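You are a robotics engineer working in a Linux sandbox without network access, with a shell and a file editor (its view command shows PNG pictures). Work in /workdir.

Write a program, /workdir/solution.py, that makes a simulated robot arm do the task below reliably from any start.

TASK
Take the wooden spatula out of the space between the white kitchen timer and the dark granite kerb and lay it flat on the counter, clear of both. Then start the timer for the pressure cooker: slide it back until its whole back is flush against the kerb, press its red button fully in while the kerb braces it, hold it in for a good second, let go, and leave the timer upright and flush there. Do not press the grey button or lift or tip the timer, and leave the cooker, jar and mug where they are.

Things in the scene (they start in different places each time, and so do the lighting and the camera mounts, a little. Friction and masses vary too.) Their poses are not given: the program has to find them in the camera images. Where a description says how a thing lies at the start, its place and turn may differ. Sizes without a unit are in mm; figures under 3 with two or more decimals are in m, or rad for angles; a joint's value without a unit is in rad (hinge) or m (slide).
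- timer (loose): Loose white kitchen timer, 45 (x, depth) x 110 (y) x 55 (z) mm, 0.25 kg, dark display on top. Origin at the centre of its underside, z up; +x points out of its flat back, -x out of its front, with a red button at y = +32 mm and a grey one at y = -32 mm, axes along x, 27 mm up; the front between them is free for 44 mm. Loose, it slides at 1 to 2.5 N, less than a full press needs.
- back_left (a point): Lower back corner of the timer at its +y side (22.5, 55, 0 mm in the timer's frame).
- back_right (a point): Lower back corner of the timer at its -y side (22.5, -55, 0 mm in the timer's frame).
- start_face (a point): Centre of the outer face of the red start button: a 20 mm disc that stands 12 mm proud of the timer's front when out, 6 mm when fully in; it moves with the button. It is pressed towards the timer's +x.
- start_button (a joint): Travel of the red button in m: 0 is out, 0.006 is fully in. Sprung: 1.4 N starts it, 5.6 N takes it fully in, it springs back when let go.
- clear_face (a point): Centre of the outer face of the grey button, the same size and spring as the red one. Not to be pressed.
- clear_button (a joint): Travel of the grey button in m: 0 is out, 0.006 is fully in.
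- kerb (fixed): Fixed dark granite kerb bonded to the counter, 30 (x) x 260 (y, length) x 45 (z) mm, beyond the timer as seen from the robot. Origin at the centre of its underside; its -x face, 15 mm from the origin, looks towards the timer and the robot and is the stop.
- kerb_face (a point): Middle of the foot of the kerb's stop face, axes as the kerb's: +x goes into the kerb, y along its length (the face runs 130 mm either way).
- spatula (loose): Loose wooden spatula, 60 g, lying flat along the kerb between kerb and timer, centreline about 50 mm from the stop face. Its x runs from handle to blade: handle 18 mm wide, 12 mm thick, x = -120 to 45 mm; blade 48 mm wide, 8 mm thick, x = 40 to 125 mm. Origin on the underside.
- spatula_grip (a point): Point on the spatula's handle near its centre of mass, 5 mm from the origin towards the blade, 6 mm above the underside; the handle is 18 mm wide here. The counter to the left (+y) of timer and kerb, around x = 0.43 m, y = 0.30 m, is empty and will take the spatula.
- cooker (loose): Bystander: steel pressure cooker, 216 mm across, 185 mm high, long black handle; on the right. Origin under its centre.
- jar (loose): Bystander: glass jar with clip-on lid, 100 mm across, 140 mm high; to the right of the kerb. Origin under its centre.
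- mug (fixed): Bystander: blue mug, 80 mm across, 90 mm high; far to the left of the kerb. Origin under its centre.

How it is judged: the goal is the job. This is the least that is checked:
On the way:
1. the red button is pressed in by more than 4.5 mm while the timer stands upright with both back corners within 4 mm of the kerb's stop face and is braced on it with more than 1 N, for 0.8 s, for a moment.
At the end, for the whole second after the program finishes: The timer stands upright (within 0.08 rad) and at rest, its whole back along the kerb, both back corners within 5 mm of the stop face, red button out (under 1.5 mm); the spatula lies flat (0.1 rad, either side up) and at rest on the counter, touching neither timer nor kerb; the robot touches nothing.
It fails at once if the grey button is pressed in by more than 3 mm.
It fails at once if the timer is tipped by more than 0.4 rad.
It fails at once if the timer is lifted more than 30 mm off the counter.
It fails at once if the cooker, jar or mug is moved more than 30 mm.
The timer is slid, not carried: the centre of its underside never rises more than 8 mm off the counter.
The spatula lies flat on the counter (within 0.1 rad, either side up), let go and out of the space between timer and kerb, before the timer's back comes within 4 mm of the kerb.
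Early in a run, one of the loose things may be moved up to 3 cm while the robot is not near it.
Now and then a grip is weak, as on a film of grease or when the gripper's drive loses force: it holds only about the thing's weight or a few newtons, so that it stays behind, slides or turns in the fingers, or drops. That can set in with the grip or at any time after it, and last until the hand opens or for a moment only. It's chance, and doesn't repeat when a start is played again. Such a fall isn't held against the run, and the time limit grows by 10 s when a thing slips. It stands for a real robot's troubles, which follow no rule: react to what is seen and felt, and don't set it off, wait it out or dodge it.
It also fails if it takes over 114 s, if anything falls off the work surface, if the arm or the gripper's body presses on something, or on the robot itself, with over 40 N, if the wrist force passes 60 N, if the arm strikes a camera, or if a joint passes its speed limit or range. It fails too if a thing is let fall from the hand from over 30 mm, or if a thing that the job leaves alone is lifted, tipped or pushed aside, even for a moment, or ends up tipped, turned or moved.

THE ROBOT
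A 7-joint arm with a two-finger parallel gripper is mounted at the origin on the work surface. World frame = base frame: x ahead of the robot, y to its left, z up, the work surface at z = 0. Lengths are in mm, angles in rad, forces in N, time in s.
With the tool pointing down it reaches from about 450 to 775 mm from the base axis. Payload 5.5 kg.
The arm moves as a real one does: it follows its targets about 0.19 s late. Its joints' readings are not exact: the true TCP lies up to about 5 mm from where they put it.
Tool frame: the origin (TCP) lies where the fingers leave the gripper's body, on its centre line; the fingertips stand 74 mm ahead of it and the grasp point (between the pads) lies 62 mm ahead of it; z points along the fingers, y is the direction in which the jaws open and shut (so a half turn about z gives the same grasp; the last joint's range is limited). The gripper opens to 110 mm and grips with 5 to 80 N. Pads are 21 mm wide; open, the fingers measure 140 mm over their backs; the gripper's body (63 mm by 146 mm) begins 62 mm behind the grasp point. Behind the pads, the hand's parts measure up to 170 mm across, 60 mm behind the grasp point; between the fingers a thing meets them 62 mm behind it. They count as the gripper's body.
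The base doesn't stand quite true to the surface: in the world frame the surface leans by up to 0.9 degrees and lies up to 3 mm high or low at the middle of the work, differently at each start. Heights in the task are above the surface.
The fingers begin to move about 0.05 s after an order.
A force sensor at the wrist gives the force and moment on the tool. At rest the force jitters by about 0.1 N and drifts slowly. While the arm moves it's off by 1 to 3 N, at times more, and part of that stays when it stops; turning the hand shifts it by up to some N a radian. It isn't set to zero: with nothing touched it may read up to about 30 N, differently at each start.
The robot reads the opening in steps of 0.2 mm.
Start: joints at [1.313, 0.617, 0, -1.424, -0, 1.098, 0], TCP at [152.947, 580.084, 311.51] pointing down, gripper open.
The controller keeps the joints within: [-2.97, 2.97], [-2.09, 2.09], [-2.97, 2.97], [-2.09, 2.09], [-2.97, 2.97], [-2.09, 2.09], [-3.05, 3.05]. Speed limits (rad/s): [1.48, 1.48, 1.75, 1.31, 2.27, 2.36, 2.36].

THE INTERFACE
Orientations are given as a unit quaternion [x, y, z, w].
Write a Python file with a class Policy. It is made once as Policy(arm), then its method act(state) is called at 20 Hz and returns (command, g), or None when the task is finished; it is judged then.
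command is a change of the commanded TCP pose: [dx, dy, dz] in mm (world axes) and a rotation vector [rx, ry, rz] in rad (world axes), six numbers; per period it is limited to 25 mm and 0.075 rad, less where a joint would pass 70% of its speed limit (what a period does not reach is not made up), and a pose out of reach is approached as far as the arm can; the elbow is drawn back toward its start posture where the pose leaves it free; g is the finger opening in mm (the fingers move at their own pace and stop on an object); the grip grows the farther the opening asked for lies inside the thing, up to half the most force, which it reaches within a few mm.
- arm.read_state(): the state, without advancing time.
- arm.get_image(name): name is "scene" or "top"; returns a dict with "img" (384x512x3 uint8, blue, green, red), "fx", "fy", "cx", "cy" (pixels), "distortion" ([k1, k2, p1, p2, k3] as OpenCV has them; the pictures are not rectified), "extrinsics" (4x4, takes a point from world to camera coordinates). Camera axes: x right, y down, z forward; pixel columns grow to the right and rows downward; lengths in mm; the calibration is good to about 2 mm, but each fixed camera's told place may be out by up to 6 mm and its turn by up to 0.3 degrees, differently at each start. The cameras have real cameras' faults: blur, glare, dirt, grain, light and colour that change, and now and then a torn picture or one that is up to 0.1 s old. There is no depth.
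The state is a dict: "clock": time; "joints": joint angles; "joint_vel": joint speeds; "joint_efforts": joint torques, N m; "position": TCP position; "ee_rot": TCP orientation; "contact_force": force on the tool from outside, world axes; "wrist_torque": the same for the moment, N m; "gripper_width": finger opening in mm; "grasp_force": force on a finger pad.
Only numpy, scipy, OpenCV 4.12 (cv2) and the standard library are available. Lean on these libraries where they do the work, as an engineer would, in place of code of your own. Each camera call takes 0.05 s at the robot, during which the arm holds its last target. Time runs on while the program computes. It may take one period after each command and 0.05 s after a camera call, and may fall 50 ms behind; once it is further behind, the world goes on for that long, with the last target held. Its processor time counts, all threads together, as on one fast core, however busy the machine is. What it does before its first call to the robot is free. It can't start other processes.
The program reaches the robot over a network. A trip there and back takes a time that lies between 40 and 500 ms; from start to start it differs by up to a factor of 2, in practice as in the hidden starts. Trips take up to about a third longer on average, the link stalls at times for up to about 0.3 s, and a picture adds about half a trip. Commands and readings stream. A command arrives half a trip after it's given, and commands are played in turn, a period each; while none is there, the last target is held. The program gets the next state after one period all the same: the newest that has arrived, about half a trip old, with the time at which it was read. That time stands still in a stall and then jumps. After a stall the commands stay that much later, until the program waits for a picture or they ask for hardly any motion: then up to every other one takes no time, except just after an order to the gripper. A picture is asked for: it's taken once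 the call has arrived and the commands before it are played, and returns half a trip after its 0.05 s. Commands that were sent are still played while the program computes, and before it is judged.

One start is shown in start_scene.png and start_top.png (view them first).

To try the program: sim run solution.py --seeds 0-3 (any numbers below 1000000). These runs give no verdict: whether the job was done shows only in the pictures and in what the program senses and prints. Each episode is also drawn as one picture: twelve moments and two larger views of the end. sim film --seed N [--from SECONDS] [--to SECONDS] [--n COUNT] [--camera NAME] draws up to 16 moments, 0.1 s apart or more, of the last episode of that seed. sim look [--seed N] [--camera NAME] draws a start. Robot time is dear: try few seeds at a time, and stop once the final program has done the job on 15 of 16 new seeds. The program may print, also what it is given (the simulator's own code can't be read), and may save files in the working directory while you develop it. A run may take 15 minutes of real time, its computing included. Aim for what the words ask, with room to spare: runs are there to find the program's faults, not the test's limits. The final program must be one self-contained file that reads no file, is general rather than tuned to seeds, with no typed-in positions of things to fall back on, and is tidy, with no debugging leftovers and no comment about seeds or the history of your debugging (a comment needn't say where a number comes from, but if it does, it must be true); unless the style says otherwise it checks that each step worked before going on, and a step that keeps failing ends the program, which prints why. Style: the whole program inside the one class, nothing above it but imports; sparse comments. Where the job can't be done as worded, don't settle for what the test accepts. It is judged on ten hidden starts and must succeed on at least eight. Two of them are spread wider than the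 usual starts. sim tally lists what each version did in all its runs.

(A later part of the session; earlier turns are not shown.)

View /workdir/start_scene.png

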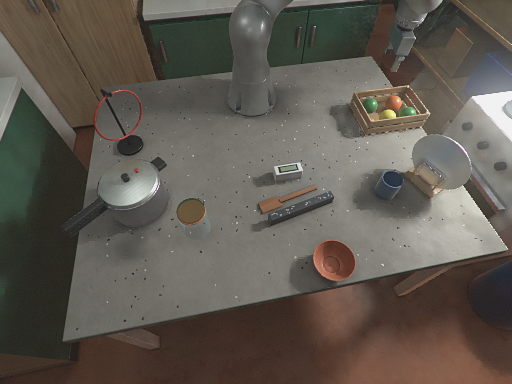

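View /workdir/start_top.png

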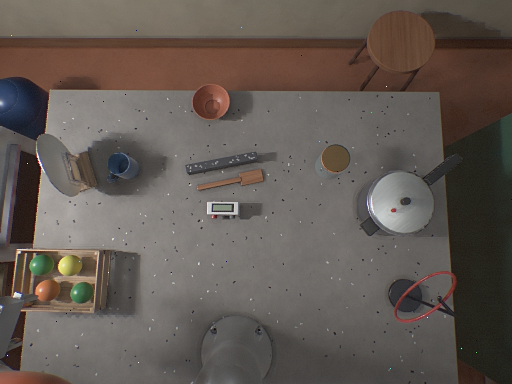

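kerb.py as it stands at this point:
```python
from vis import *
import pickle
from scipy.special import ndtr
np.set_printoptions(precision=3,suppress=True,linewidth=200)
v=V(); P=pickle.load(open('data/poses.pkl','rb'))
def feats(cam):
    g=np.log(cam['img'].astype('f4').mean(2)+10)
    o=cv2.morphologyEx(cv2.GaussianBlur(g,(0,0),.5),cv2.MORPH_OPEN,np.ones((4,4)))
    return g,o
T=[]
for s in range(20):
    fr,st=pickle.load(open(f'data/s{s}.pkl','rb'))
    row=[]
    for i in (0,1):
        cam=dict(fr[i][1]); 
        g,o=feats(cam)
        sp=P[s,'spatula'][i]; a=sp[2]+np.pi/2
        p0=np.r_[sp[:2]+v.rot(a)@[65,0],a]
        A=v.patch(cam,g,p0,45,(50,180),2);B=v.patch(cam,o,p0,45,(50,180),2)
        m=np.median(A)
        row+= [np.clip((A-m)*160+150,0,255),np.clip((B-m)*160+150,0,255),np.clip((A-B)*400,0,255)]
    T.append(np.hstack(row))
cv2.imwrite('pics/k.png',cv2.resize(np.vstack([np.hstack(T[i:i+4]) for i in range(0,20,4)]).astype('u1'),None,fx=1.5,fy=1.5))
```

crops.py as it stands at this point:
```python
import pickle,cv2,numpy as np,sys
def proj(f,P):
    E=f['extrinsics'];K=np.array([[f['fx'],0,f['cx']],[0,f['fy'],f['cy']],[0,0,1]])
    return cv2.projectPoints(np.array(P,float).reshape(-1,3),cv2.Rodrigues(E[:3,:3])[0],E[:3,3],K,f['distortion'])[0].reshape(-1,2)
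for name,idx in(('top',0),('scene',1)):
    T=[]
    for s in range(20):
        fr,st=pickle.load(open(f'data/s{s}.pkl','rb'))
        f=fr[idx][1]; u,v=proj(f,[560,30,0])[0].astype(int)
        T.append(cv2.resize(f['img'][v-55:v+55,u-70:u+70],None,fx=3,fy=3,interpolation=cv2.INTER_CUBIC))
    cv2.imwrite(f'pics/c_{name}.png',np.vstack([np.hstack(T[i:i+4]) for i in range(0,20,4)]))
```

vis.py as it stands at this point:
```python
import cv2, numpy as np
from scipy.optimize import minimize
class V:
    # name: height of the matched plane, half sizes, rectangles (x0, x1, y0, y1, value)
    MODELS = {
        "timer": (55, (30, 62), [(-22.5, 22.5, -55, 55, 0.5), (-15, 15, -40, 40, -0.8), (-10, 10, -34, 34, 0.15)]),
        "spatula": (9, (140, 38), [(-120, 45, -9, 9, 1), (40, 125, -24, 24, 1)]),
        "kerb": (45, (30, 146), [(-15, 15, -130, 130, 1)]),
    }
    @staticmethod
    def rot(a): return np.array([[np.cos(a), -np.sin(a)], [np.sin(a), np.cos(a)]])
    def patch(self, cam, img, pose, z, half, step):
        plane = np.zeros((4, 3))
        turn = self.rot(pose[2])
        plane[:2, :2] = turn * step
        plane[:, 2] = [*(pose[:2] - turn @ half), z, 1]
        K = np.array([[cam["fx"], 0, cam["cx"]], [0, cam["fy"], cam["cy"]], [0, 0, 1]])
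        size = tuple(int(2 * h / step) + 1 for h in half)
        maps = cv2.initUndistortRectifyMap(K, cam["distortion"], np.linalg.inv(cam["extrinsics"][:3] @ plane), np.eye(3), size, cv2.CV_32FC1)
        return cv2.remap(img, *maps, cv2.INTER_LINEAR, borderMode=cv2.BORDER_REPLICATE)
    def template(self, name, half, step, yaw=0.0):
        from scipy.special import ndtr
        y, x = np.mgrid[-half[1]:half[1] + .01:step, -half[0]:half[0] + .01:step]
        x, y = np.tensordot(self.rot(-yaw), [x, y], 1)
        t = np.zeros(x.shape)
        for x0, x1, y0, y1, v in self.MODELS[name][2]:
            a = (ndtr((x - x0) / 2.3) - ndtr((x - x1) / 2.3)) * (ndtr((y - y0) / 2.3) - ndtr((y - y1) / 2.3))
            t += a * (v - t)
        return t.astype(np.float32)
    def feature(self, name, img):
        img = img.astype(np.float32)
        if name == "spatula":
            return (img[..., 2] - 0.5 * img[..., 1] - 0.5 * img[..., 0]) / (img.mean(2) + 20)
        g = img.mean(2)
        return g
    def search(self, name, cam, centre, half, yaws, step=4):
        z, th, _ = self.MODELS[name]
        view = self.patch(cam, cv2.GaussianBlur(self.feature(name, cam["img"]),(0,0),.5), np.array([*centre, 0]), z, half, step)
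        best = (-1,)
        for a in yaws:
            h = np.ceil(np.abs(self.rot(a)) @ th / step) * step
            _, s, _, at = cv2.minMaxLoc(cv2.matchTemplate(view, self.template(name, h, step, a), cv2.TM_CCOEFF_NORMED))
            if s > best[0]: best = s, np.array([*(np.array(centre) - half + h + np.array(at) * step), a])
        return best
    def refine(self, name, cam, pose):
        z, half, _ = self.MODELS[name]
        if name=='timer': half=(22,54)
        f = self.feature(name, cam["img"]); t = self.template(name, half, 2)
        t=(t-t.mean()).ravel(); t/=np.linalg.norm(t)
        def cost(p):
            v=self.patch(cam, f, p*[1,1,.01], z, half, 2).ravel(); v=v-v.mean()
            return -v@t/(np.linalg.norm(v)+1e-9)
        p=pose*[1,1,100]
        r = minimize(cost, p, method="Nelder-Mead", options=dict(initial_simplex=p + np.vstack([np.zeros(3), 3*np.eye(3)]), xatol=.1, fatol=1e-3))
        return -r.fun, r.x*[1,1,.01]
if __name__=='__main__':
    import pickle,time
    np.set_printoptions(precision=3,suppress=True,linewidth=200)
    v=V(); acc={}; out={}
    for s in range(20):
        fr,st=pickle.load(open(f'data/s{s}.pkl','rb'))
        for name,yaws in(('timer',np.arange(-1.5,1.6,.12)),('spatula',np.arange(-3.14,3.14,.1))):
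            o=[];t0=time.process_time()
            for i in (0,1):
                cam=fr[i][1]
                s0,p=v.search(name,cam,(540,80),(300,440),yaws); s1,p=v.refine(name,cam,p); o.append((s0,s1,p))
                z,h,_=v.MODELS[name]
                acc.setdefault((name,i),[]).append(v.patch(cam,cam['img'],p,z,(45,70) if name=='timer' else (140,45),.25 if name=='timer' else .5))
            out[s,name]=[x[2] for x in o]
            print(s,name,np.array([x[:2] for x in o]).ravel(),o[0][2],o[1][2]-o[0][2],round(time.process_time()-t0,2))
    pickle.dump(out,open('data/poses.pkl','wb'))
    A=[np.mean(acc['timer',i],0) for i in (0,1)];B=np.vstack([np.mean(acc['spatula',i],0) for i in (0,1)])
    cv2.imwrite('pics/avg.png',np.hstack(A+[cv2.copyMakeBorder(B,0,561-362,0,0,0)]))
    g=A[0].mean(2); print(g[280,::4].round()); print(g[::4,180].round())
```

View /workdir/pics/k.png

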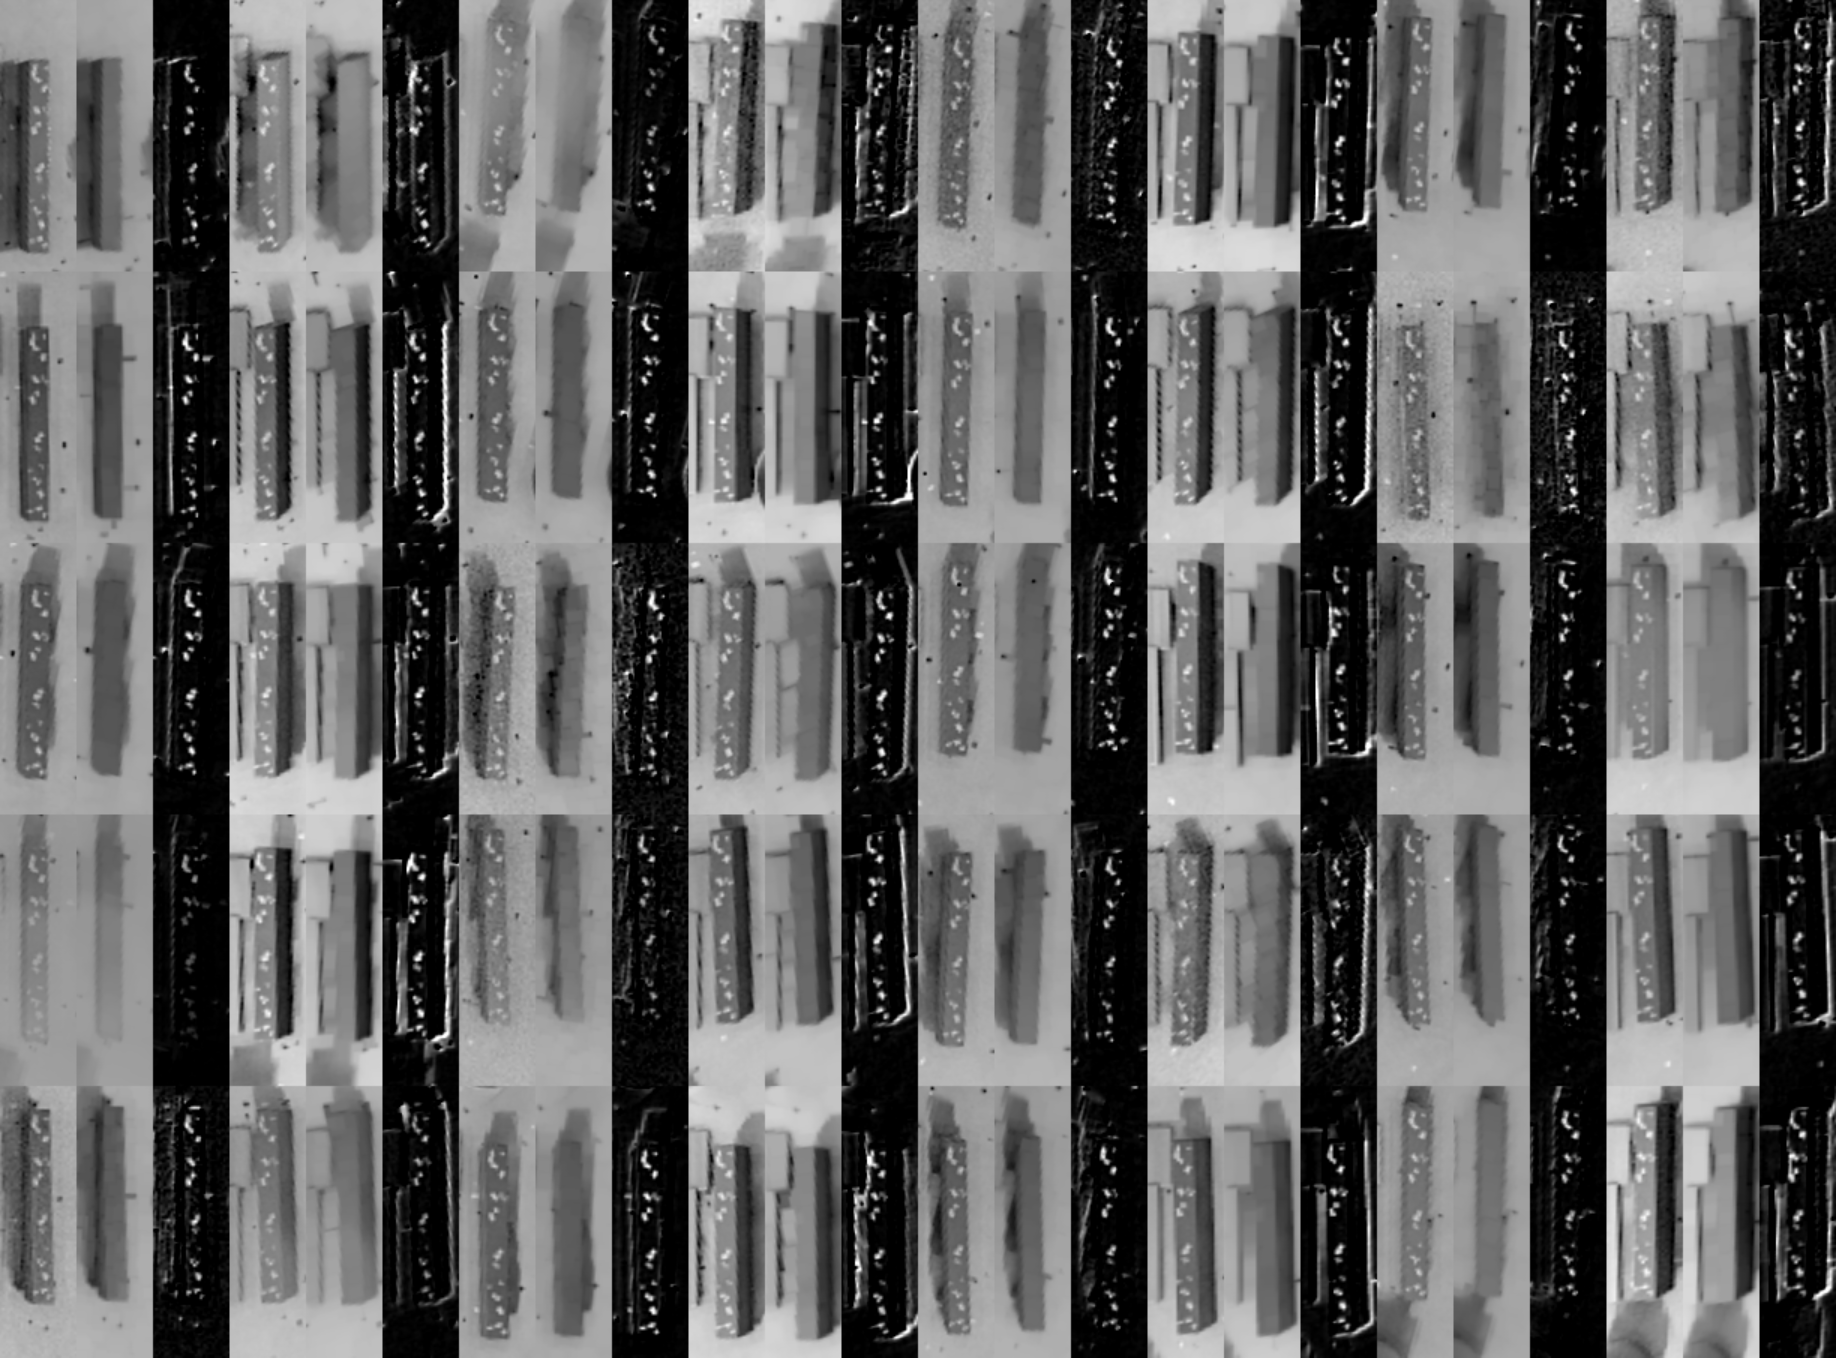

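```bash
cd /workdir; cat > kerb2.py <<'E'
from vis import *
import pickle
from scipy.special import ndtr
np.set_printoptions(precision=3,suppress=True,linewidth=200)
P=pickle.load(open('data/poses.pkl','rb'))
class W(V):
    wd=0.3; sg=.9
    def feature(self,name,img):
        g=np.log(img.astype('f4').mean(2)+10)
        b=cv2.GaussianBlur(g,(0,0),self.sg)
        xx,yy,xy=(cv2.Sobel(b,-1,i,j,ksize=3)/4 for i,j in((2,0),(0,2),(1,1)))
        blob=np.maximum(-(xx+yy)/2-np.hypot((xx-yy)/2,xy),0)
        if name=='blob': return blob
        if name=='g': return g-cv2.GaussianBlur(g,(0,0),2)
        base=cv2.morphologyEx(cv2.GaussianBlur(g,(0,0),.5),cv2.MORPH_OPEN,np.ones((5,5)))
        return cv2.GaussianBlur(blob,(0,0),.8)*10-self.wd*base
v=W()
D=[pickle.load(open(f'data/s{s}.pkl','rb'))[0] for s in range(20)]
def est(s,i):
    cam=D[s][i][1]
    s0,p=v.search('kerb',cam,P[s,'spatula'][i][:2]+[50,0],(130,260),np.arange(-.7,.7,.05)); s1,p=v.refine('kerb',cam,p)
    return s0,s1,p
E={(s,i):est(s,i) for s in range(20) for i in (0,1)}
G={k:e[2].copy() for k,e in E.items()}
F={k:v.feature('g',D[k[0]][k[1]][1]['img']) for k in E}
def pt(k,p): 
    a=v.patch(D[k[0]][k[1]][1],F[k],p,45,(12,126),1.5).ravel(); a=a-a.mean(); return a/np.linalg.norm(a)
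t=pt((4,0),G[4,0])
for it in range(2):
    for k in G:
        c=[G[k]+np.r_[v.rot(G[k][2])@[dx,dy],0] for dx in(-6,-3,0,3,6) for dy in range(-21,22,3)]
        p=max(c,key=lambda p:pt(k,p)@t)*[1,1,100]
        r=minimize(lambda p:-pt(k,p*[1,1,.01])@t,p,method='Nelder-Mead',options=dict(initial_simplex=p+np.vstack([np.zeros(3),2*np.eye(3)]),xatol=.1,fatol=1e-3)); G[k]=r.x*[1,1,.01]
    t=np.mean([pt(k,G[k]) for k in G],0)
pickle.dump(G,open('data/kerbG.pkl','wb'))
av=[np.mean([v.patch(D[s][i][1],D[s][i][1]['img'],G[s,i],45,(50,150),.25) for s in range(20)],0) for i in (0,1)]
cv2.imwrite('pics/avg.png',np.hstack(av).astype('u1'))
print(av[0].mean(2)[200:1000].mean(0)[::4].round());print(av[1].mean(2)[200:1000].mean(0)[::4].round())
for wd,sg in ((0,.9),(.15,.9),(.3,.9),(.6,.9),(.15,1.2)):
    v.wd=wd;v.sg=sg
    for i in (0,1):
        R=[]
        for s in range(20):
            s0,s1,p=est(s,i); g=G[s,i]; R.append([s0,s1,*(v.rot(-g[2])@(p-g)[:2]),(p-g)[2]])
        R=np.array(R); print(wd,sg,i,'mean',R.mean(0),'sd',R.std(0),'min',R.min(0),'max',R.max(0))
for s in range(20):
    g=G[s,0]; print(s,g,[ (v.rot(-g[2])@(P[s,n][0]-g)[:2],round(P[s,n][0][2]-g[2],2)) for n in('spatula','timer')])
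E
python3 kerb2.py
```

View /workdir/pics/avg.png

```text
[123. 123. 123. 123. 123. 122. 122. 121. 121. 120. 120. 119. 119. 119. 118. 118. 116. 115. 113. 111. 110. 109. 108. 108. 107. 106. 105. 104. 102. 100.  97.  93.  90.  88.  86.  85.  85.  86.  86.
  86.  86.  86.  88.  90.  92.  95.  97.  98.  99. 100. 101. 102. 103. 103. 103. 103. 102. 102. 102. 102. 101. 101. 100.  98.  97.  95.  93.  93.  93.  96. 100. 105. 111. 115. 117. 118. 119. 120.
 121. 122. 123. 125. 126. 127. 128. 130. 131. 133. 134. 136. 137. 137. 138. 138. 138. 139. 139. 139. 139. 139. 139.]
[108. 108. 108. 108. 107. 106. 104. 102. 100.  99.  97.  97.  96.  97.  98.  99. 100. 101. 102. 102. 103. 103. 102. 102. 102. 101. 100. 100.  99.  98.  98.  97.  95.  93.  91.  87.  82.  78.  74.
  71.  69.  68.  67.  67.  67.  68.  68.  68.  67.  67.  67.  66.  65.  64.  63.  62.  61.  61.  61.  62.  63.  64.  65.  66.  67.  68.  69.  70.  71.  72.  74.  75.  77.  79.  81.  84.  88.  91.
  95.  99. 102. 105. 108. 111. 114. 116. 118. 119. 121. 122. 123. 124. 125. 126. 127. 127. 128. 128. 129. 129. 130.]
0 0.9 0 mean [ 0.449  0.381  9.759  9.313 -0.021] sd [ 0.029  0.021 10.868 19.748  0.064] min [ 0.377  0.34   4.889 -4.726 -0.289] max [ 0.487  0.414 56.715 89.331  0.029]
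0 0.9 1 mean [  0.467   0.401 -14.085 -10.269  -0.003] sd [ 0.028  0.021 15.69  13.531  0.052] min [  0.418   0.362 -34.132 -28.692  -0.078] max [ 0.534  0.432 32.005 33.345  0.12 ]
0.15 0.9 0 mean [ 0.624  0.501  6.778  2.708 -0.018] sd [ 0.071  0.056 11.171 10.572  0.066] min [  0.411   0.414  -1.597 -28.189  -0.3  ] max [ 0.715  0.619 54.264 28.119  0.019]
0.15 0.9 1 mean [  0.548   0.405  -2.369 -11.762  -0.046] sd [ 0.05   0.047 10.745 11.44   0.066] min [  0.458   0.3   -21.374 -30.521  -0.133] max [ 0.631  0.503 20.701 25.217  0.196]
0.3 0.9 0 mean [ 0.684  0.567  1.881  0.317 -0.012] sd [ 0.09   0.104  5.116 13.044  0.016] min [  0.435   0.33   -7.348 -29.252  -0.046] max [ 0.797  0.735  9.677 28.468  0.026]
0.3 0.9 1 mean [  0.635   0.563   4.686 -12.895  -0.006] sd [ 0.032  0.073  4.821 10.87   0.024] min [  0.576   0.442  -5.557 -27.798  -0.049] max [ 0.727  0.707 12.044 23.623  0.056]
0.6 0.9 0 mean [ 0.725  0.654 -1.588 -4.875 -0.022] sd [ 0.086  0.096 12.877 17.6    0.066] min [  0.507   0.464 -25.798 -39.057  -0.289] max [ 0.841  0.805 29.447 31.204  0.05 ]
0.6 0.9 1 mean [  0.703   0.691   5.14  -13.767  -0.006] sd [ 0.052  0.093  6.663 11.038  0.038] min [  0.575   0.423  -6.32  -27.245  -0.073] max [ 0.802  0.838 17.315 22.515  0.069]
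0.15 1.2 0 mean [ 0.659  0.535  3.398  0.094 -0.019] sd [ 0.081  0.086  8.54  13.535  0.03 ] min [  0.419   0.339  -5.741 -29.21   -0.132] max [ 0.763  0.688 34.539 30.634  0.022]
0.15 1.2 1 mean [  0.592   0.479   4.144 -14.42   -0.014] sd [ 0.032  0.051  4.79  11.501  0.032] min [  0.517   0.409  -6.843 -28.89   -0.067] max [ 0.657  0.582 11.105 23.237  0.072]
0 [647.077 -17.942   0.565] [(array([-13.253,  16.412]), np.float64(-1.87)), (array([-115.826,   70.852]), np.float64(-0.34))]
1 [666.826  49.091  -0.282] [(array([-59.787,  33.969]), np.float64(-1.64)), (array([-159.297,   33.374]), np.float64(0.1))]
2 [656.959 -17.733  -0.237] [(array([-61.783,  15.959]), np.float64(-1.62)), (array([-166.52 ,   21.495]), np.float64(-0.23))]
3 [673.675  33.842  -0.129] [(array([-62.479,  36.626]), np.float64(-1.61)), (array([-182.838,    0.169]), np.float64(-0.23))]
4 [683.17   19.538   0.058] [(array([-58.874, -17.163]), np.float64(-1.58)), (array([-182.68,    3.8 ]), np.float64(-0.18))]
5 [694.962 -59.096  -0.244] [(array([-57.84 ,   9.723]), np.float64(-1.59)), (array([-164.782,    1.888]), np.float64(-0.18))]
6 [620.647  68.072   0.18 ] [(array([-62.596,   5.613]), np.float64(-1.61)), (array([-157.183,    1.591]), np.float64(-0.07))]
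7 [648.202 -26.139  -0.057] [(array([-59.805, -15.595]), np.float64(-1.55)), (array([-153.588,   16.946]), np.float64(-0.1))]
8 [709.175  -6.795  -0.155] [(array([-58.485,   4.484]), np.float64(-1.61)), (array([-175.709,   30.116]), np.float64(0.16))]
9 [708.504 -20.676   0.172] [(array([-63.01 ,   2.985]), np.float64(-1.62)), (array([-161.019,   33.069]), np.float64(0.2))]
10 [ 623.234 -142.706   -0.207] [(array([-60.242,  34.646]), np.float64(-1.6)), (array([-168.118,  -13.349]), np.float64(0.16))]
11 [670.599  59.156  -0.189] [(array([-57.748,  27.822]), np.float64(-1.57)), (array([-174.365,   -8.896]), np.float64(-0.2))]
12 [599.914 -33.294  -0.261] [(array([-55.134,  89.91 ]), np.float64(-1.59)), (array([-177.275,  113.366]), np.float64(-0.22))]
13 [694.522  73.006  -0.138] [(array([-57.79 ,  35.766]), np.float64(-1.55)), (array([-182.822,   34.353]), np.float64(-0.25))]
14 [637.279  34.478   0.228] [(array([-60.452,  10.744]), np.float64(-1.62)), (array([-164.931,   11.249]), np.float64(0.1))]
15 [628.813  47.314  -0.268] [(array([-60.364,  35.467]), np.float64(-1.54)), (array([-166.613,  -14.003]), np.float64(-0.08))]
16 [688.65  -53.922  -0.083] [(array([-63.265,  25.056]), np.float64(-1.56)), (array([-165.678,  -20.018]), np.float64(0.17))]
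17 [ 672.375 -114.426   -0.069] [(array([-58.961, -20.578]), np.float64(-1.57)), (array([-178.093,    1.67 ]), np.float64(0.03))]
18 [628.987 126.683  -0.246] [(array([-60.108, -16.736]), np.float64(-1.56)), (array([-153.971,   10.665]), np.float64(0.03))]
19 [645.263 161.933  -0.254] [(array([-60.706,  31.779]), np.float64(-1.59)), (array([-175.193,   20.275]), np.float64(0.01))]
```

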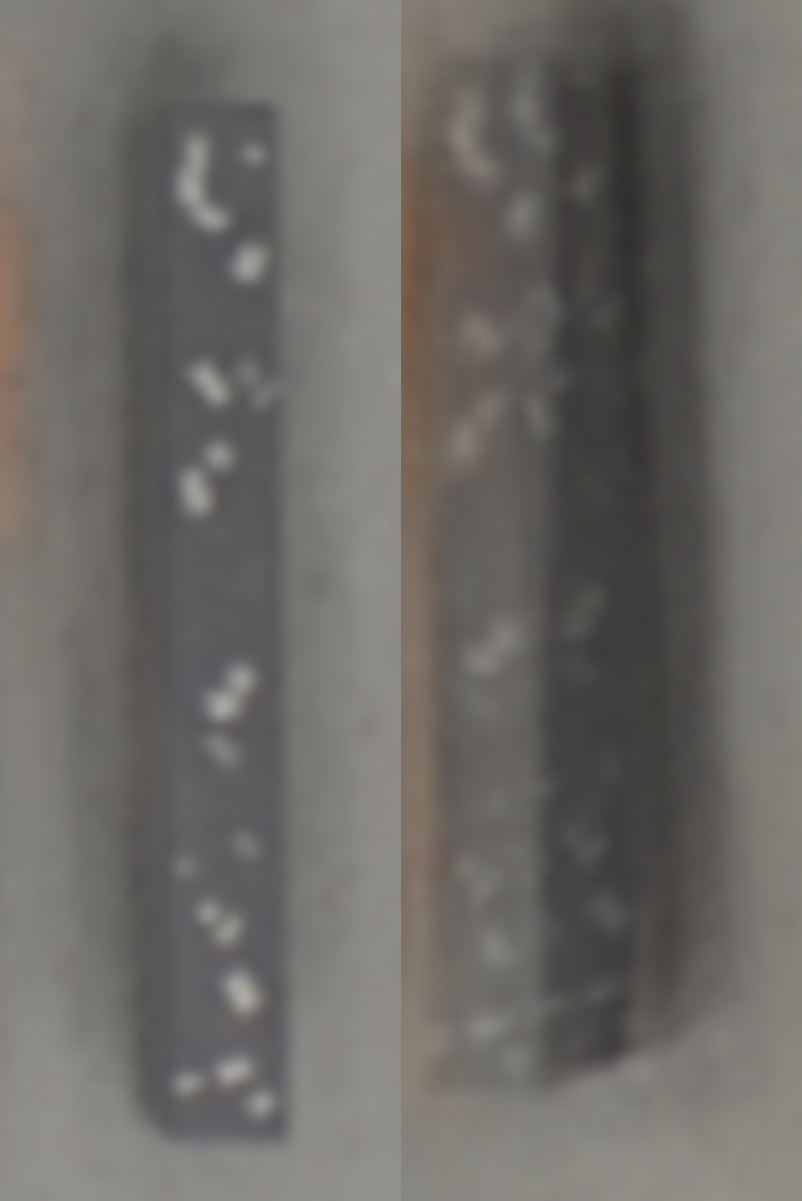

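```bash
cd /workdir; cat > kerb3.py <<'E'
from vis import *
import pickle
G=pickle.load(open('data/kerbG.pkl','rb')); v=V()
D=[pickle.load(open(f'data/s{s}.pkl','rb'))[0] for s in range(20)]
A=[]
for s in range(20):
    if s in(0,12): continue
    g=G[s,0]; g=np.r_[g[:2]+v.rot(g[2])@[5.9,5.3],g[2]-.0125]
    for k in (0,2,4): A.append(v.patch(D[s][k][1],D[s][k][1]['img'],g,45,(30,140),.5))
a=np.mean(A,0).mean(2); 
print(a[:,40:80].mean(1)[12:30].round(),a[:,40:80].mean(1)[-30:-12].round()); print(a[90:150].mean(0)[::2].round(),a[250:270].mean(0)[::2].round(),a[430:470].mean(0)[::2].round())
r=(a-np.median(a[30:-30,36:84])).astype('f4'); r[:,:33]=0;r[:,87:]=0;r[:24]=0;r[-24:]=0
y,x=np.mgrid[-140:140.1:.5,-30:30.1:.5]; out=[]
for i in range(26):
    b=cv2.GaussianBlur(r,(0,0),3); k=np.unravel_index(b.argmax(),b.shape)
    out.append((round(x[k]),round(y[k]),round(float(b[k])))); r-=(b[k]*1.3*np.exp(-((x-x[k])**2+(y-y[k])**2)/2/2.9**2)).astype('f4')
print(out)
E
python3 kerb3.py
```

```text
[98. 98. 99. 98. 98. 97. 95. 92. 90. 87. 85. 83. 81. 81. 81. 81. 82. 82.] [ 95.  95.  94.  95.  97.  99. 102. 105. 109. 113. 117. 121. 125. 128.
 131. 133. 134. 135.]
[100.  98.  97.  95.  92.  88.  84.  80.  78.  78.  78.  79.  80.  81.
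  81.  80.  81.  82.  84.  86.  87.  88.  88.  88.  88.  88.  88.  88.
  87.  87.  86.  87.  89.  92.  97. 102. 106. 108. 107. 103.  99.  94.
  90.  89.  91.  97. 103. 109. 112. 114. 115. 116. 117. 119. 120. 121.
 123. 124. 125. 126. 128.] [ 98.  97.  96.  94.  91.  87.  83.  80.  79.  79.  81.  82.  83.  84.
  84.  83.  84.  86.  89.  91.  92.  92.  92.  92.  91.  91.  91.  91.
  91.  91.  91.  91.  91.  91.  91.  91.  91.  90.  90.  89.  89.  89.
  90.  94.  98. 104. 109. 112. 115. 116. 116. 115. 114. 114. 115. 117.
 120. 122. 125. 126. 128.] [105. 103. 100.  98.  95.  91.  88.  84.  82.  81.  82.  84.  85.  85.
  86.  86.  88.  90.  92.  93.  93.  93.  93.  93.  94.  95.  97. 101.
 107. 114. 120. 125. 126. 123. 118. 111. 105. 100.  95.  92.  90.  90.
  91.  94. 100. 107. 113. 118. 121. 122. 123. 123. 124. 125. 127. 128.
 128. 130. 131. 133. 134.]
[(4, 93, 65), (0, 21, 63), (7, -89, 59), (1, 112, 58), (-6, -32, 57), (-2, -60, 57), (-7, -108, 56), (4, 14, 49), (-2, -101, 48), (8, 120, 44), (-1, -42, 43), (0, 77, 42), (-6, -116, 42), (-10, 116, 40), (-5, 72, 33), (-1, 32, 28), (9, -117, 21), (5, 56, 21), (10, -57, 20), (-10, 61, 17), (6, -62, 16), (-8, -36, 16), (1, 89, 15), (-6, -63, 15), (0, -56, 12), (10, -92, 9)]
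```

```bash
cd /workdir; cat > core.py <<'E'
import cv2
import numpy as np
from scipy.optimize import minimize
from scipy.spatial.transform import Rotation


class Policy:
    """Poses are (x, y, yaw) in mm and rad; the hand is steered by the point between its fingertips."""

    DT = 0.05
    FINGER = 74.0
    INNER_REACH = 420.0
    CAMERAS = ("top", "scene")
    # Height of the matched plane, half sizes of the template, and its rectangles (x0, x1, y0, y1, shade).
    LOOKS = {
        "timer": (56, (24, 56), [(-22.5, 22.5, -55, 55, 0.6), (-14.5, 14.5, -39, 39, -1), (-10, 10, -33, 33, 0.1)]),
        "spatula": (7, (136, 36), [(-120, 45, -9, 9, 1), (40, 125, -24, 24, 1)]),
        "kerb": (45, (18, 134), [(-15, 15, -130, 130, -0.3)]),
    }
    # The pale flecks on the kerb's top, in its own frame: unlike its outline, they don't merge with shadows.
    FLECKS = [(4, 93), (0, 21), (7, -89), (1, 112), (-6, -32), (-2, -60), (-7, -108), (4, 14),
              (-2, -101), (8, 120), (-1, -42), (0, 77), (-6, -116), (-10, 116), (-5, 72)]
    MIN_SCORE = {"timer": 0.65, "spatula": 0.7, "kerb": 0.5}

    def __init__(self, arm):
        cv2.setNumThreads(1)
        self.arm = arm
        self.drawings = {name: self.draw(name) for name in self.LOOKS}
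        self.opening = 110.0
        self.steps = self.job()

    def act(self, state):
        self.state = state
        command = next(self.steps, None)
        return None if command is None else (command, self.opening)

    @staticmethod
    def turn(angle):
        return np.array([[np.cos(angle), -np.sin(angle)], [np.sin(angle), np.cos(angle)]])

    def draw(self, name):
        canvas = np.zeros((601, 601), np.float32)
        for x0, x1, y0, y1, shade in self.LOOKS[name][2]:
            cv2.rectangle(canvas, (int(300 + 2 * x0), int(300 + 2 * y0)), (int(300 + 2 * x1), int(300 + 2 * y1)), shade, -1)
        if name == "kerb":
            for x, y in self.FLECKS:
                cv2.circle(canvas, (300 + 2 * x, 300 + 2 * y), 7, 1.0, -1)
        return cv2.GaussianBlur(canvas, (0, 0), 4.5)

    def template(self, name, half, step, yaw=0.0):
        back = 2 * self.turn(-yaw)
        size = tuple(int(2 * h / step) + 1 for h in half)
        return cv2.warpAffine(self.drawings[name], np.c_[back * step, 300 - back @ half], size,
                              flags=cv2.INTER_LINEAR | cv2.WARP_INVERSE_MAP)

    def rectify(self, frame, image, pose, z, half, step):
        plane = np.zeros((4, 3))
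        plane[:2, :2] = self.turn(pose[2]) * step
        plane[:, 2] = [*(pose[:2] - self.turn(pose[2]) @ half), z, 1]
        lens = np.array([[frame["fx"], 0, frame["cx"]], [0, frame["fy"], frame["cy"]], [0, 0, 1]])
        size = tuple(int(2 * h / step) + 1 for h in half)
        maps = cv2.initUndistortRectifyMap(lens, np.asarray(frame["distortion"]), np.linalg.inv(frame["extrinsics"][:3] @ plane),
                                           np.eye(3), size, cv2.CV_32FC1)
        return cv2.remap(image, *maps, cv2.INTER_LINEAR, borderMode=cv2.BORDER_REPLICATE)

    @staticmethod
    def feature(name, frame):
        image = frame["img"].astype(np.float32)
        grey = image.mean(2)
        if name == "spatula":
            return (image[..., 2] - grey) / (grey + 20)
        return grey - cv2.GaussianBlur(grey, (0, 0), 2.5)

    def match(self, name, frame, centre, reach, yaws):
        z, half, _ = self.LOOKS[name]
        image = self.feature(name, frame)
        step = 4 if name == "spatula" else 2.5
        best, pose = -1, None
        span = np.array(reach) + max(half) + 12
        view = self.rectify(frame, image, np.r_[centre, 0], z, span, step)
        for yaw in yaws:
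            box = np.ceil(np.abs(self.turn(yaw)) @ half / step) * step
            scores = cv2.matchTemplate(view, self.template(name, box, step, yaw), cv2.TM_CCOEFF_NORMED)
            _, score, _, at = cv2.minMaxLoc(scores)
            if score > best:
                best, pose = score, np.r_[centre - span + box + np.array(at) * step, yaw]
        model, unit = self.template(name, half, 2), np.array([1, 1, 0.01])

        def cost(p):
            return -cv2.matchTemplate(self.rectify(frame, image, pose + p * unit, z, half, 2), model, cv2.TM_CCOEFF_NORMED).item()

        fit = minimize(cost, np.zeros(3), method="Nelder-Mead",
                       options=dict(initial_simplex=1.5 * np.eye(4, 3, -1), xatol=0.15, fatol=1e-3, maxfev=120))
        return -fit.fun, pose + fit.x * unit

    def hand_pose(self, tip, yaw):
        radius = np.hypot(*tip[:2])
        lean = np.clip((self.INNER_REACH - radius) / 280, 0, 0.3) * np.array([-tip[1], tip[0], 0]) / radius
        rot = Rotation.from_rotvec(lean) * Rotation.from_euler("yz", [np.pi, yaw])
        return tip - rot.apply([0, 0, self.FINGER]), rot

    def measured_tip(self):
        return self.state["position"] + Rotation.from_quat(self.state["ee_rot"]).apply([0, 0, self.FINGER])

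    def step_to(self, tip, yaw):
        position, rot = self.hand_pose(tip, yaw)
        command = np.r_[position - self.position, (rot * self.rot.inv()).as_rotvec()]
        self.tip, self.yaw, self.position, self.rot = tip, yaw, position, rot
        return command

    def sync(self):
        self.position, self.rot = np.array(self.state["position"]), Rotation.from_quat(self.state["ee_rot"])
        self.tip = self.measured_tip()
        jaw = self.rot.apply([0, 1, 0])
        self.yaw = np.arctan2(-jaw[0], jaw[1])

    def wait(self, seconds):
        for _ in range(round(seconds / self.DT)):
            yield np.zeros(6)

    def move(self, tip, yaw, speed=200):
        a, b = np.r_[self.tip, self.yaw], np.r_[tip, yaw]
        n = int(max(np.linalg.norm((b - a)[:3]) / speed, abs(b[3] - a[3]) / 0.8, 0.2) * 1.5 / self.DT)
        for u in np.linspace(0, 1, n + 1)[1:]:
            p = a + (b - a) * u * u * (3 - 2 * u)
            yield self.step_to(p[:3], p[3])
E
cat > tv.py <<'E'
import pickle,time,numpy as np
from core import Policy
Policy.job=lambda s:None
np.set_printoptions(precision=3,suppress=True,linewidth=200)
v=Policy(None)
for s in range(20):
    fr,st=pickle.load(open(f'data/s{s}.pkl','rb')); o={}
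    t0=time.process_time()
    for i in (0,1):
        f=fr[i][1]
        o['spatula',i]=v.match('spatula',f,np.array([560,60]),(160,320),np.arange(-3.14,3.14,.1))
        c=o['spatula',i][1][:2]
        o['timer',i]=v.match('timer',f,c-[100,0],(70,130),np.arange(-1,1.01,.08))
        o['kerb',i]=v.match('kerb',f,c+[60,0],(0,90),np.arange(-.7,.7,.025))
    k=o['kerb',0][1]
    print(s,np.array([o[n,i][0] for n in('spatula','timer','kerb') for i in(0,1)]).round(2),*[(o[n,1][1]-o[n,0][1]).round(3) for n in('spatula','timer','kerb')],v.turn(-k[2])@(o['spatula',0][1]-k)[:2],round(time.process_time()-t0,2))
E
python3 tv.py
```

```text
0 [0.98 0.99 0.85 0.91 0.64 0.27] [ 8.704 -9.658  0.018] [ 9.177 -8.863  0.008] [104.267  -9.315  -0.295] [-64.958 -26.211] 0.21
1 [0.81 0.94 0.85 0.93 0.64 0.21] [-15.542   0.644   0.02 ] [-16.742   2.282   0.022] [ 43.501 103.376   0.21 ] [-65.841  27.835] 0.2
2 [0.99 0.98 0.87 0.9  0.7  0.25] [-6.964  4.638  0.022] [-6.337  3.49   0.016] [29.186 53.8   -0.045] [-67.234   9.917] 0.22
3 [0.99 0.93 0.87 0.92 0.69 0.61] [-0.505 -1.414  0.021] [-0.661 -2.641  0.02 ] [-0.284 -1.454  0.016] [-68.338  30.691] 0.2
4 [0.99 0.98 0.86 0.87 0.68 0.55] [1.284 3.693 0.01 ] [3.267 1.937 0.01 ] [0.106 2.991 0.002] [-63.86  -23.148] 0.2
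5 [1.   0.97 0.85 0.91 0.64 0.28] [-1.735  1.659  0.014] [-4.044  1.759  0.005] [ 25.154 -56.925   0.017] [-63.294   3.725] 0.2
6 [0.99 0.97 0.87 0.88 0.7  0.28] [ 8.657 -0.621  0.009] [ 8.978 -0.587 -0.006] [-112.382  -73.988   -0.047] [-68.143  -0.5  ] 0.2
7 [0.97 0.95 0.86 0.91 0.73 0.25] [2.926 3.159 0.01 ] [2.239 2.474 0.003] [34.163 63.993  0.037] [-64.871 -21.942] 0.2
8 [1.   0.98 0.87 0.91 0.65 0.31] [-4.119  4.653  0.016] [-3.786  5.233  0.006] [38.307  9.169  0.029] [-63.787  -1.375] 0.2
9 [0.97 0.99 0.85 0.92 0.63 0.67] [-8.412  1.749  0.012] [-8.166  1.13   0.014] [-8.151  1.592  0.003] [-68.264  -2.943] 0.2
10 [1.   0.98 0.86 0.9  0.6  0.25] [1.925 6.142 0.019] [2.112 4.987 0.008] [ 38.859 -25.256   0.006] [-65.946  28.217] 0.21
11 [0.99 0.98 0.87 0.9  0.69 0.6 ] [ 4.352 -4.793 -0.001] [ 6.888 -4.799 -0.002] [ 2.812 -4.463  0.005] [-63.228  22.063] 0.2
12 [0.91 0.97 0.79 0.88 0.56 0.21] [ 5.889 -1.737  0.006] [ 6.215 -4.338  0.008] [ 17.049 -54.715   0.028] [-62.74    5.841] 0.2
13 [0.97 0.98 0.87 0.9  0.62 0.25] [-5.619 -2.709  0.009] [-5.202 -2.631 -0.001] [24.737 49.758 -0.032] [-63.401  29.949] 0.21
14 [0.99 0.93 0.87 0.92 0.7  0.56] [ 1.651 -0.805  0.008] [ 2.503 -1.166  0.002] [ 0.046 -1.286 -0.001] [-65.61   4.63] 0.21
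15 [0.99 0.99 0.87 0.91 0.65 0.24] [ 2.181 -1.736  0.018] [ 3.242 -2.224  0.011] [42.257 52.973  0.052] [-66.156  29.699] 0.21
16 [0.98 0.98 0.88 0.91 0.65 0.25] [6.141 9.93  0.008] [7.176 9.47  0.004] [-34.646 108.865   0.051] [-68.808  18.901] 0.2
17 [0.99 0.98 0.84 0.88 0.67 0.25] [10.776 -6.279  0.021] [10.797 -6.474  0.024] [-117.518  -26.27     0.054] [-64.043 -26.968] 0.19
18 [0.99 0.99 0.86 0.9  0.66 0.63] [3.732 1.517 0.012] [4.416 1.283 0.013] [ 2.459  0.976 -0.001] [-65.411 -22.383] 0.21
19 [0.99 0.97 0.84 0.91 0.61 0.28] [-9.616 -2.731  0.011] [-9.248 -1.552  0.004] [33.401 43.925  0.001] [-66.421  26.362] 0.21
```

```bash
cd /workdir; python3 - <<'E'
s=open('core.py').read()
a=s.index("        step = 4 if name"); b=s.index("        model, unit")
s=s[:a]+'''        step = 4 if name == "spatula" else 2.5
        model = self.template(name, half, step)
        best, pose = -1, None
        for yaw in yaws:
            view = self.rectify(frame, image, np.r_[centre, yaw], z, np.add(half, reach), step)
            _, score, _, at = cv2.minMaxLoc(cv2.matchTemplate(view, model, cv2.TM_CCOEFF_NORMED))
            if score > best:
                best, pose = score, np.r_[centre + self.turn(yaw) @ (np.array(at) * step - reach), yaw]
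'''+s[b:]
s=s.replace("def template(self, name, half, step, yaw=0.0):\n        back = 2 * self.turn(-yaw)","def template(self, name, half, step):\n        back = 2 * np.eye(2)")
s=s.replace('(45, (18, 134), [(-15, 15, -130, 130, -0.3)])','(45, (13, 128), [])')
open('core.py','w').write(s)
s=open('tv.py').read()
s=s.replace("(160,320)","320").replace("(70,130)","140").replace("(0,90)","90").replace(".025",".03")
open('tv.py','w').write(s)
E
python3 tv.py
```

```text
0 [0.98 0.99 0.85 0.91 0.73 0.74] [ 8.696 -9.787  0.018] [ 9.217 -8.72   0.009] [ 9.296 -9.371  0.005] [-64.992 -26.053] 0.2
1 [0.81 0.94 0.85 0.93 0.74 0.65] [-15.459   0.712   0.019] [-16.704   2.413   0.021] [-14.853   1.935   0.001] [-65.575  28.289] 0.2
2 [0.99 0.98 0.87 0.9  0.77 0.68] [-6.939  4.614  0.022] [-6.322  3.493  0.02 ] [-7.802  3.923  0.009] [-67.241   9.97 ] 0.19
3 [0.99 0.93 0.87 0.92 0.76 0.68] [-0.663 -1.169  0.022] [-0.613 -2.723  0.019] [ 0.009 -1.234  0.016] [-67.97   30.843] 0.18
4 [0.99 0.98 0.86 0.87 0.76 0.66] [1.332 3.532 0.011] [3.255 1.998 0.011] [0.341 3.102 0.004] [-63.61  -23.243] 0.2
5 [1.   0.97 0.85 0.91 0.76 0.67] [-1.708  1.721  0.013] [-3.961  1.811  0.013] [-1.206  2.874  0.001] [-63.046   3.665] 0.18
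6 [0.99 0.97 0.87 0.88 0.79 0.65] [ 8.609 -0.555  0.008] [ 9.055 -0.643 -0.001] [ 8.082 -0.65  -0.002] [-67.821  -0.432] 0.19
7 [0.97 0.95 0.86 0.91 0.75 0.7 ] [2.945 3.071 0.009] [2.192 2.489 0.008] [2.831 2.173 0.002] [-64.784 -21.973] 0.19
8 [1.   0.98 0.87 0.91 0.78 0.68] [-4.093  4.784  0.015] [-3.718  5.14   0.001] [-4.028  4.004  0.   ] [-63.616  -1.385] 0.21
9 [0.97 0.99 0.85 0.92 0.73 0.73] [-8.393  2.093  0.012] [-8.269  1.079  0.017] [-7.892  1.981  0.002] [-68.183  -3.045] 0.19
10 [1.   0.98 0.86 0.9  0.77 0.67] [2.076 6.165 0.019] [2.073 5.053 0.005] [3.266 5.396 0.003] [-66.049  28.402] 0.2
11 [0.99 0.98 0.87 0.9  0.75 0.72] [ 4.253 -4.749 -0.   ] [ 6.841 -4.781 -0.006] [ 3.399 -4.537 -0.001] [-62.942  22.323] 0.2
12 [0.91 0.97 0.79 0.88 0.73 0.71] [ 5.846 -1.744  0.007] [ 6.121 -4.418  0.014] [ 4.978 -4.268 -0.007] [-62.204   5.918] 0.2
13 [0.97 0.98 0.87 0.9  0.76 0.69] [-5.691 -3.037  0.008] [-5.236 -2.795 -0.005] [-5.709 -3.091  0.002] [-63.222  30.04 ] 0.21
14 [0.99 0.93 0.87 0.92 0.75 0.64] [ 1.628 -0.914  0.008] [ 2.504 -1.11   0.001] [ 0.625 -1.186 -0.006] [-65.441   4.722] 0.21
15 [0.99 0.99 0.87 0.91 0.76 0.66] [ 2.119 -1.912  0.017] [ 3.316 -2.191  0.013] [ 1.962 -2.628  0.01 ] [-65.874  29.77 ] 0.2
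16 [0.98 0.98 0.88 0.91 0.73 0.68] [6.125 9.839 0.009] [7.069 9.705 0.004] [ 5.916  9.541 -0.004] [-68.626  19.036] 0.22
17 [0.99 0.98 0.84 0.88 0.78 0.69] [10.664 -6.394  0.021] [10.684 -6.573  0.024] [10.05  -5.459  0.009] [-63.919 -26.836] 0.19
18 [0.99 0.99 0.86 0.9  0.75 0.68] [3.852 1.612 0.011] [4.372 1.265 0.012] [ 3.184  0.766 -0.001] [-64.985 -22.306] 0.21
19 [0.99 0.97 0.84 0.91 0.81 0.67] [-9.598 -2.439  0.011] [-9.267 -1.627  0.005] [-9.578 -2.151  0.001] [-66.069  26.264] 0.2
```

```bash
cd /workdir; cp core.py probe2.py; cat >> probe2.py <<'E'

    def poke(self, d, tag, lim=14):
        yield from self.wait(.8)
        f0=self.state['contact_force']; p0=self.tip.copy(); d=np.r_[d,0]; L=[]; done=0
        for i in range(400):
            f=self.state['contact_force']-f0
            lead=(self.tip-self.measured_tip())@d
            L.append([(self.tip-p0)@d,(self.measured_tip()-p0)@d,-f@d,f[2],self.state['gripper_width'],self.state['grasp_force']])
            if -f@d>lim or done: done+=1
            if done>14: break
            yield self.step_to(self.tip+d*(0 if done else min(.12,max(0,(0.8 if -f@d<4 else 1.6)-lead))),self.yaw)
        L=np.array(L); np.set_printoptions(precision=2,suppress=True)
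        k=np.argmax(L[:,2]>1.5); print(tag,len(L)); print(L[max(k-2,0):-8:3]); print(L[-1])
        yield from self.move(p0,self.yaw,60)

    def job(self):
        self.sync()
        f=self.arm.get_image('top')
        sp=self.match('spatula',f,np.array([560,60]),320,np.arange(-3.14,3.14,.1))[1]
        k=self.match('kerb',f,sp[:2]+[60,0],90,np.arange(-.7,.7,.03))[1]
        T=self.turn(k[2]); P=lambda x,y,z: np.r_[k[:2]+T@[x,y],z]; yaw=k[2]+np.pi/2
        self.opening=0
        yield from self.move(np.array([450,300,200.]),yaw)
        yield from self.move(P(-40,60,150),yaw)
        yield from self.move(P(-40,60,42),yaw)
        yield from self.poke(T[:,0],'closed 42')
        yield from self.move(P(-40,60,22),yaw)
        yield from self.poke(T[:,0],'closed 22')
        yield from self.move(P(-50,60,22),yaw)
        self.opening=20
        yield from self.poke(T[:,0],'open20 22',25)
        yield from self.move(P(-50,60,100),yaw)
        self.opening=0
        yield from self.move(P(0,157,100),k[2])
        yield from self.move(P(0,157,42),k[2])
        yield from self.poke(-T[:,1],'end 42')
        yield from self.move(P(0,157,10),k[2])
        yield from self.poke(-T[:,1],'end 10')
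        yield from self.move(P(0,157,100),k[2])
E
sim run probe2.py --seeds 4
```

```text
seed 4: ran (66.9 s, 0.05 s of it while the program computed)
  peaks (forces smoothed over 0.04 s; joint_speed as a share of its limit): {'wrist_N': 35.95, 'joint_speed': 0.35}
  printed:
    closed 42 232
    [[18.95 18.24  0.04  0.43  0.48  0.  ]
     [19.15 18.37  3.16  2.63  0.48  1.59]
     [19.41 18.43  6.86  5.26  0.48  3.49]
     [19.77 18.48  9.82  7.39  0.48  4.96]
     [20.11 18.53 13.08  9.69  0.48  6.61]
     [20.13 18.6  17.39 12.73  0.48  8.82]
     [20.13 18.66 21.6  15.79  0.48 10.9 ]]
    [20.13 18.69 23.49 17.08  0.48 11.85]
    closed 22 225
    [[18.83 18.11  0.23 -0.29  0.48  0.  ]
     [19.04 18.26  3.52  2.25  0.48  1.65]
     [19.3  18.3   8.    5.5   0.48  3.87]
     [19.66 18.34 11.52  8.22  0.48  5.67]
     [19.95 18.37 15.42 11.16  0.48  7.65]
     [19.95 18.42 20.66 15.1   0.48 10.25]
     [19.95 18.45 24.91 18.51  0.48 12.44]]
    [19.95 18.46 26.54 19.62  0.48 13.24]
    open20 22 238
    [[19.03 18.36  0.04 -0.07 19.96  0.  ]
     [19.32 18.53  2.68  2.12 19.96  1.39]
     [19.57 18.6   6.98  5.57 19.96  3.5 ]
     [19.93 18.65 10.6   8.42 19.96  5.3 ]
     [20.29 18.71 14.26 11.4  19.8   7.16]
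     [20.36 18.79 19.46 15.39 19.8   9.76]
     [20.44 18.86 24.   19.18 19.8  12.08]
     [20.46 18.89 26.28 20.75 19.64 13.17]
     [20.46 18.91 27.51 21.78 19.64 13.82]]
    [20.46 18.92 28.09 22.19 19.64 14.13]
    end 42 125
    [[ 9.06  8.35  0.27  0.29  0.48  0.  ]
     [ 9.3   8.52  2.53 -0.23  0.48  1.1 ]
     [ 9.46  8.58  4.96 -1.04  0.48  2.37]
     [ 9.82  8.63  7.05 -1.65  0.48  3.41]
     [10.18  8.67  8.76 -2.04  0.48  4.31]
     [10.31  8.74 11.78 -2.76  0.48  5.75]
     [10.38  8.8  14.69 -3.71  0.48  7.25]
     [10.38  8.84 16.14 -4.16  0.48  8.01]
     [10.38  8.85 16.98 -4.43  0.48  8.36]]
    [10.38  8.86 17.16 -4.52  0.48  8.48]
    end 10 127
    [[ 9.43  8.72  0.33 -0.04  0.48  0.41]
     [ 9.56  8.78  3.12 -0.83  0.48  1.7 ]
     [ 9.82  8.83  6.06 -1.9   0.48  3.1 ]
     [10.18  8.85  7.5  -2.58  0.48  3.89]
     [10.47  8.89 10.18 -3.32  0.48  5.16]
     [10.52  8.94 13.54 -4.54  0.48  6.87]
     [10.54  8.98 16.24 -5.61  0.48  8.27]
     [10.54  8.99 17.37 -5.95  0.48  8.79]]
    [10.54  9.   17.72 -6.16  0.48  8.98]
seed 4 drawn, picture: /workdir/pics/film_23_4.png
1 run
```

```bash
cd /workdir; python3 - <<'E'
s=open('probe2.py').read()
s=s[:s.index("        yield from self.move(P(-40,60,150)")]+'''        yield from self.move(P(-30,60,150),yaw)
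        yield from self.move(P(-30,60,25),yaw)
        yield from self.poke(T[:,0],'front',5)
        yield from self.move(P(-30,60,80),yaw)
        yield from self.move(P(42,60,80),yaw)
        yield from self.move(P(42,60,25),yaw)
        yield from self.poke(-T[:,0],'back',5)
        yield from self.move(P(42,60,80),yaw)
        self.opening=46
        g=sp[:2]+self.turn(sp[2])@[8,0]+[5,3]
        yield from self.move(np.r_[g,80],sp[2]+np.pi)
        yield from self.move(np.r_[g,9],sp[2]+np.pi)
        for w in (19,18,17.5,17,16.5,16,15,14,12,5,17):
            self.opening=w
            yield from self.wait(.7)
            print(w,self.state['gripper_width'],self.state['grasp_force'])
        yield from self.wait(.3); f0=self.state['contact_force'];m0=self.state['wrist_torque']
        yield from self.move(np.r_[g,25],sp[2]+np.pi)
        yield from self.wait(1)
        print(self.state['contact_force']-f0,(self.state['wrist_torque']-m0)*1000,self.state['gripper_width'],self.state['grasp_force'])
        yield from self.move(np.r_[g,10],sp[2]+np.pi)
        for i in range(35):
            yield self.step_to(self.tip-[0,0,.1],self.yaw)
            if i%3==0: print(self.tip[2],self.measured_tip()[2],self.state['contact_force']-f0,self.state['grasp_force'])
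        yield from self.wait(.6)
        print(self.tip[2],self.measured_tip()[2],self.state['contact_force']-f0,self.state['grasp_force'])
'''
open('probe2.py','w').write(s)
E
sim run probe2.py --seeds 4
```

```text
seed 4: ran (32.66 s, 0.05 s of it while the program computed)
  peaks (forces smoothed over 0.04 s; joint_speed as a share of its limit): {'wrist_N': 55.63, 'joint_speed': 0.67}
  printed:
    front 116
    [[ 8.84  8.13  0.24  0.31  0.48  0.  ]
     [ 9.07  8.28  3.57  2.78  0.48  1.67]
     [ 9.2   8.32  7.97  6.19  0.48  3.84]
     [ 9.2   8.35 11.36  8.75  0.48  5.6 ]]
    [ 9.2   8.39 14.59 11.22  0.48  7.22]
    back 25
    [[ 0.72  3.93  0.37 -0.04  0.48  0.64]
     [ 1.08  3.98  3.57 -1.91  0.48  2.29]
     [ 1.2   4.05  8.29 -4.84  0.48  4.62]
     [ 1.2   4.1  13.2  -7.81  0.48  7.05]]
    [  1.2    4.13  16.56 -10.06   0.48   8.83]
    19 18.998 0.09712520521134138
    18 18.032 4.07122515141964
    17.5 17.871000000000002 15.496779084205627
    17 17.71 29.901493191719055
    16.5 17.549000000000003 39.860615730285645
    16 17.549000000000003 39.86047446727753
    15 17.549000000000003 39.86051559448242
    14 17.549000000000003 39.860621094703674
    12 17.549000000000003 39.86057460308075
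    5 17.549000000000003 39.86056566238403
    17 17.71 29.899195432662964
    [ 0.18 -0.33 -1.55] [-14.92 -20.63   7.49] 17.71 29.892602562904358
    9.9 24.168535561088007 [ 0.25 -0.31 -0.68] 29.893631637096405
    9.600000000000001 17.891662743824682 [ 0.42  0.21 -1.33] 29.893319606781006
    9.300000000000002 11.935986962347982 [ 0.27 -0.03 -1.78] 29.893917739391327
    9.000000000000004 10.105981886524305 [ 0.35 -0.51 -1.72] 29.894256591796875
    8.700000000000005 9.492286906283937 [ 0.4  -0.18 -1.65] 29.893078207969666
    8.400000000000006 9.133256297804238 [ 0.03 -0.14 -1.71] 29.89412158727646
    8.100000000000007 8.974454963599825 [-1.91 -0.28  5.62] 29.96733069419861
    7.800000000000008 8.904506446958266 [-4.02 -0.07 14.02] 30.03325581550598
    7.500000000000009 8.844946923971065 [-6.27  0.07 22.14] 30.095788836479187
    7.20000000000001 8.779971848807719 [-8.31  0.24 30.01] 30.16123116016388
    6.900000000000011 8.691310524412799 [-10.12   0.58  37.18] 30.301873683929443
    6.600000000000012 8.633096334752324 [-12.72   1.27  41.87] 30.105388462543488
    6.500000000000012 8.086486700441057 [-13.71   0.96  51.94] 30.939738750457764
seed 4 drawn, picture: /workdir/pics/film_24_4.png
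1 run
```

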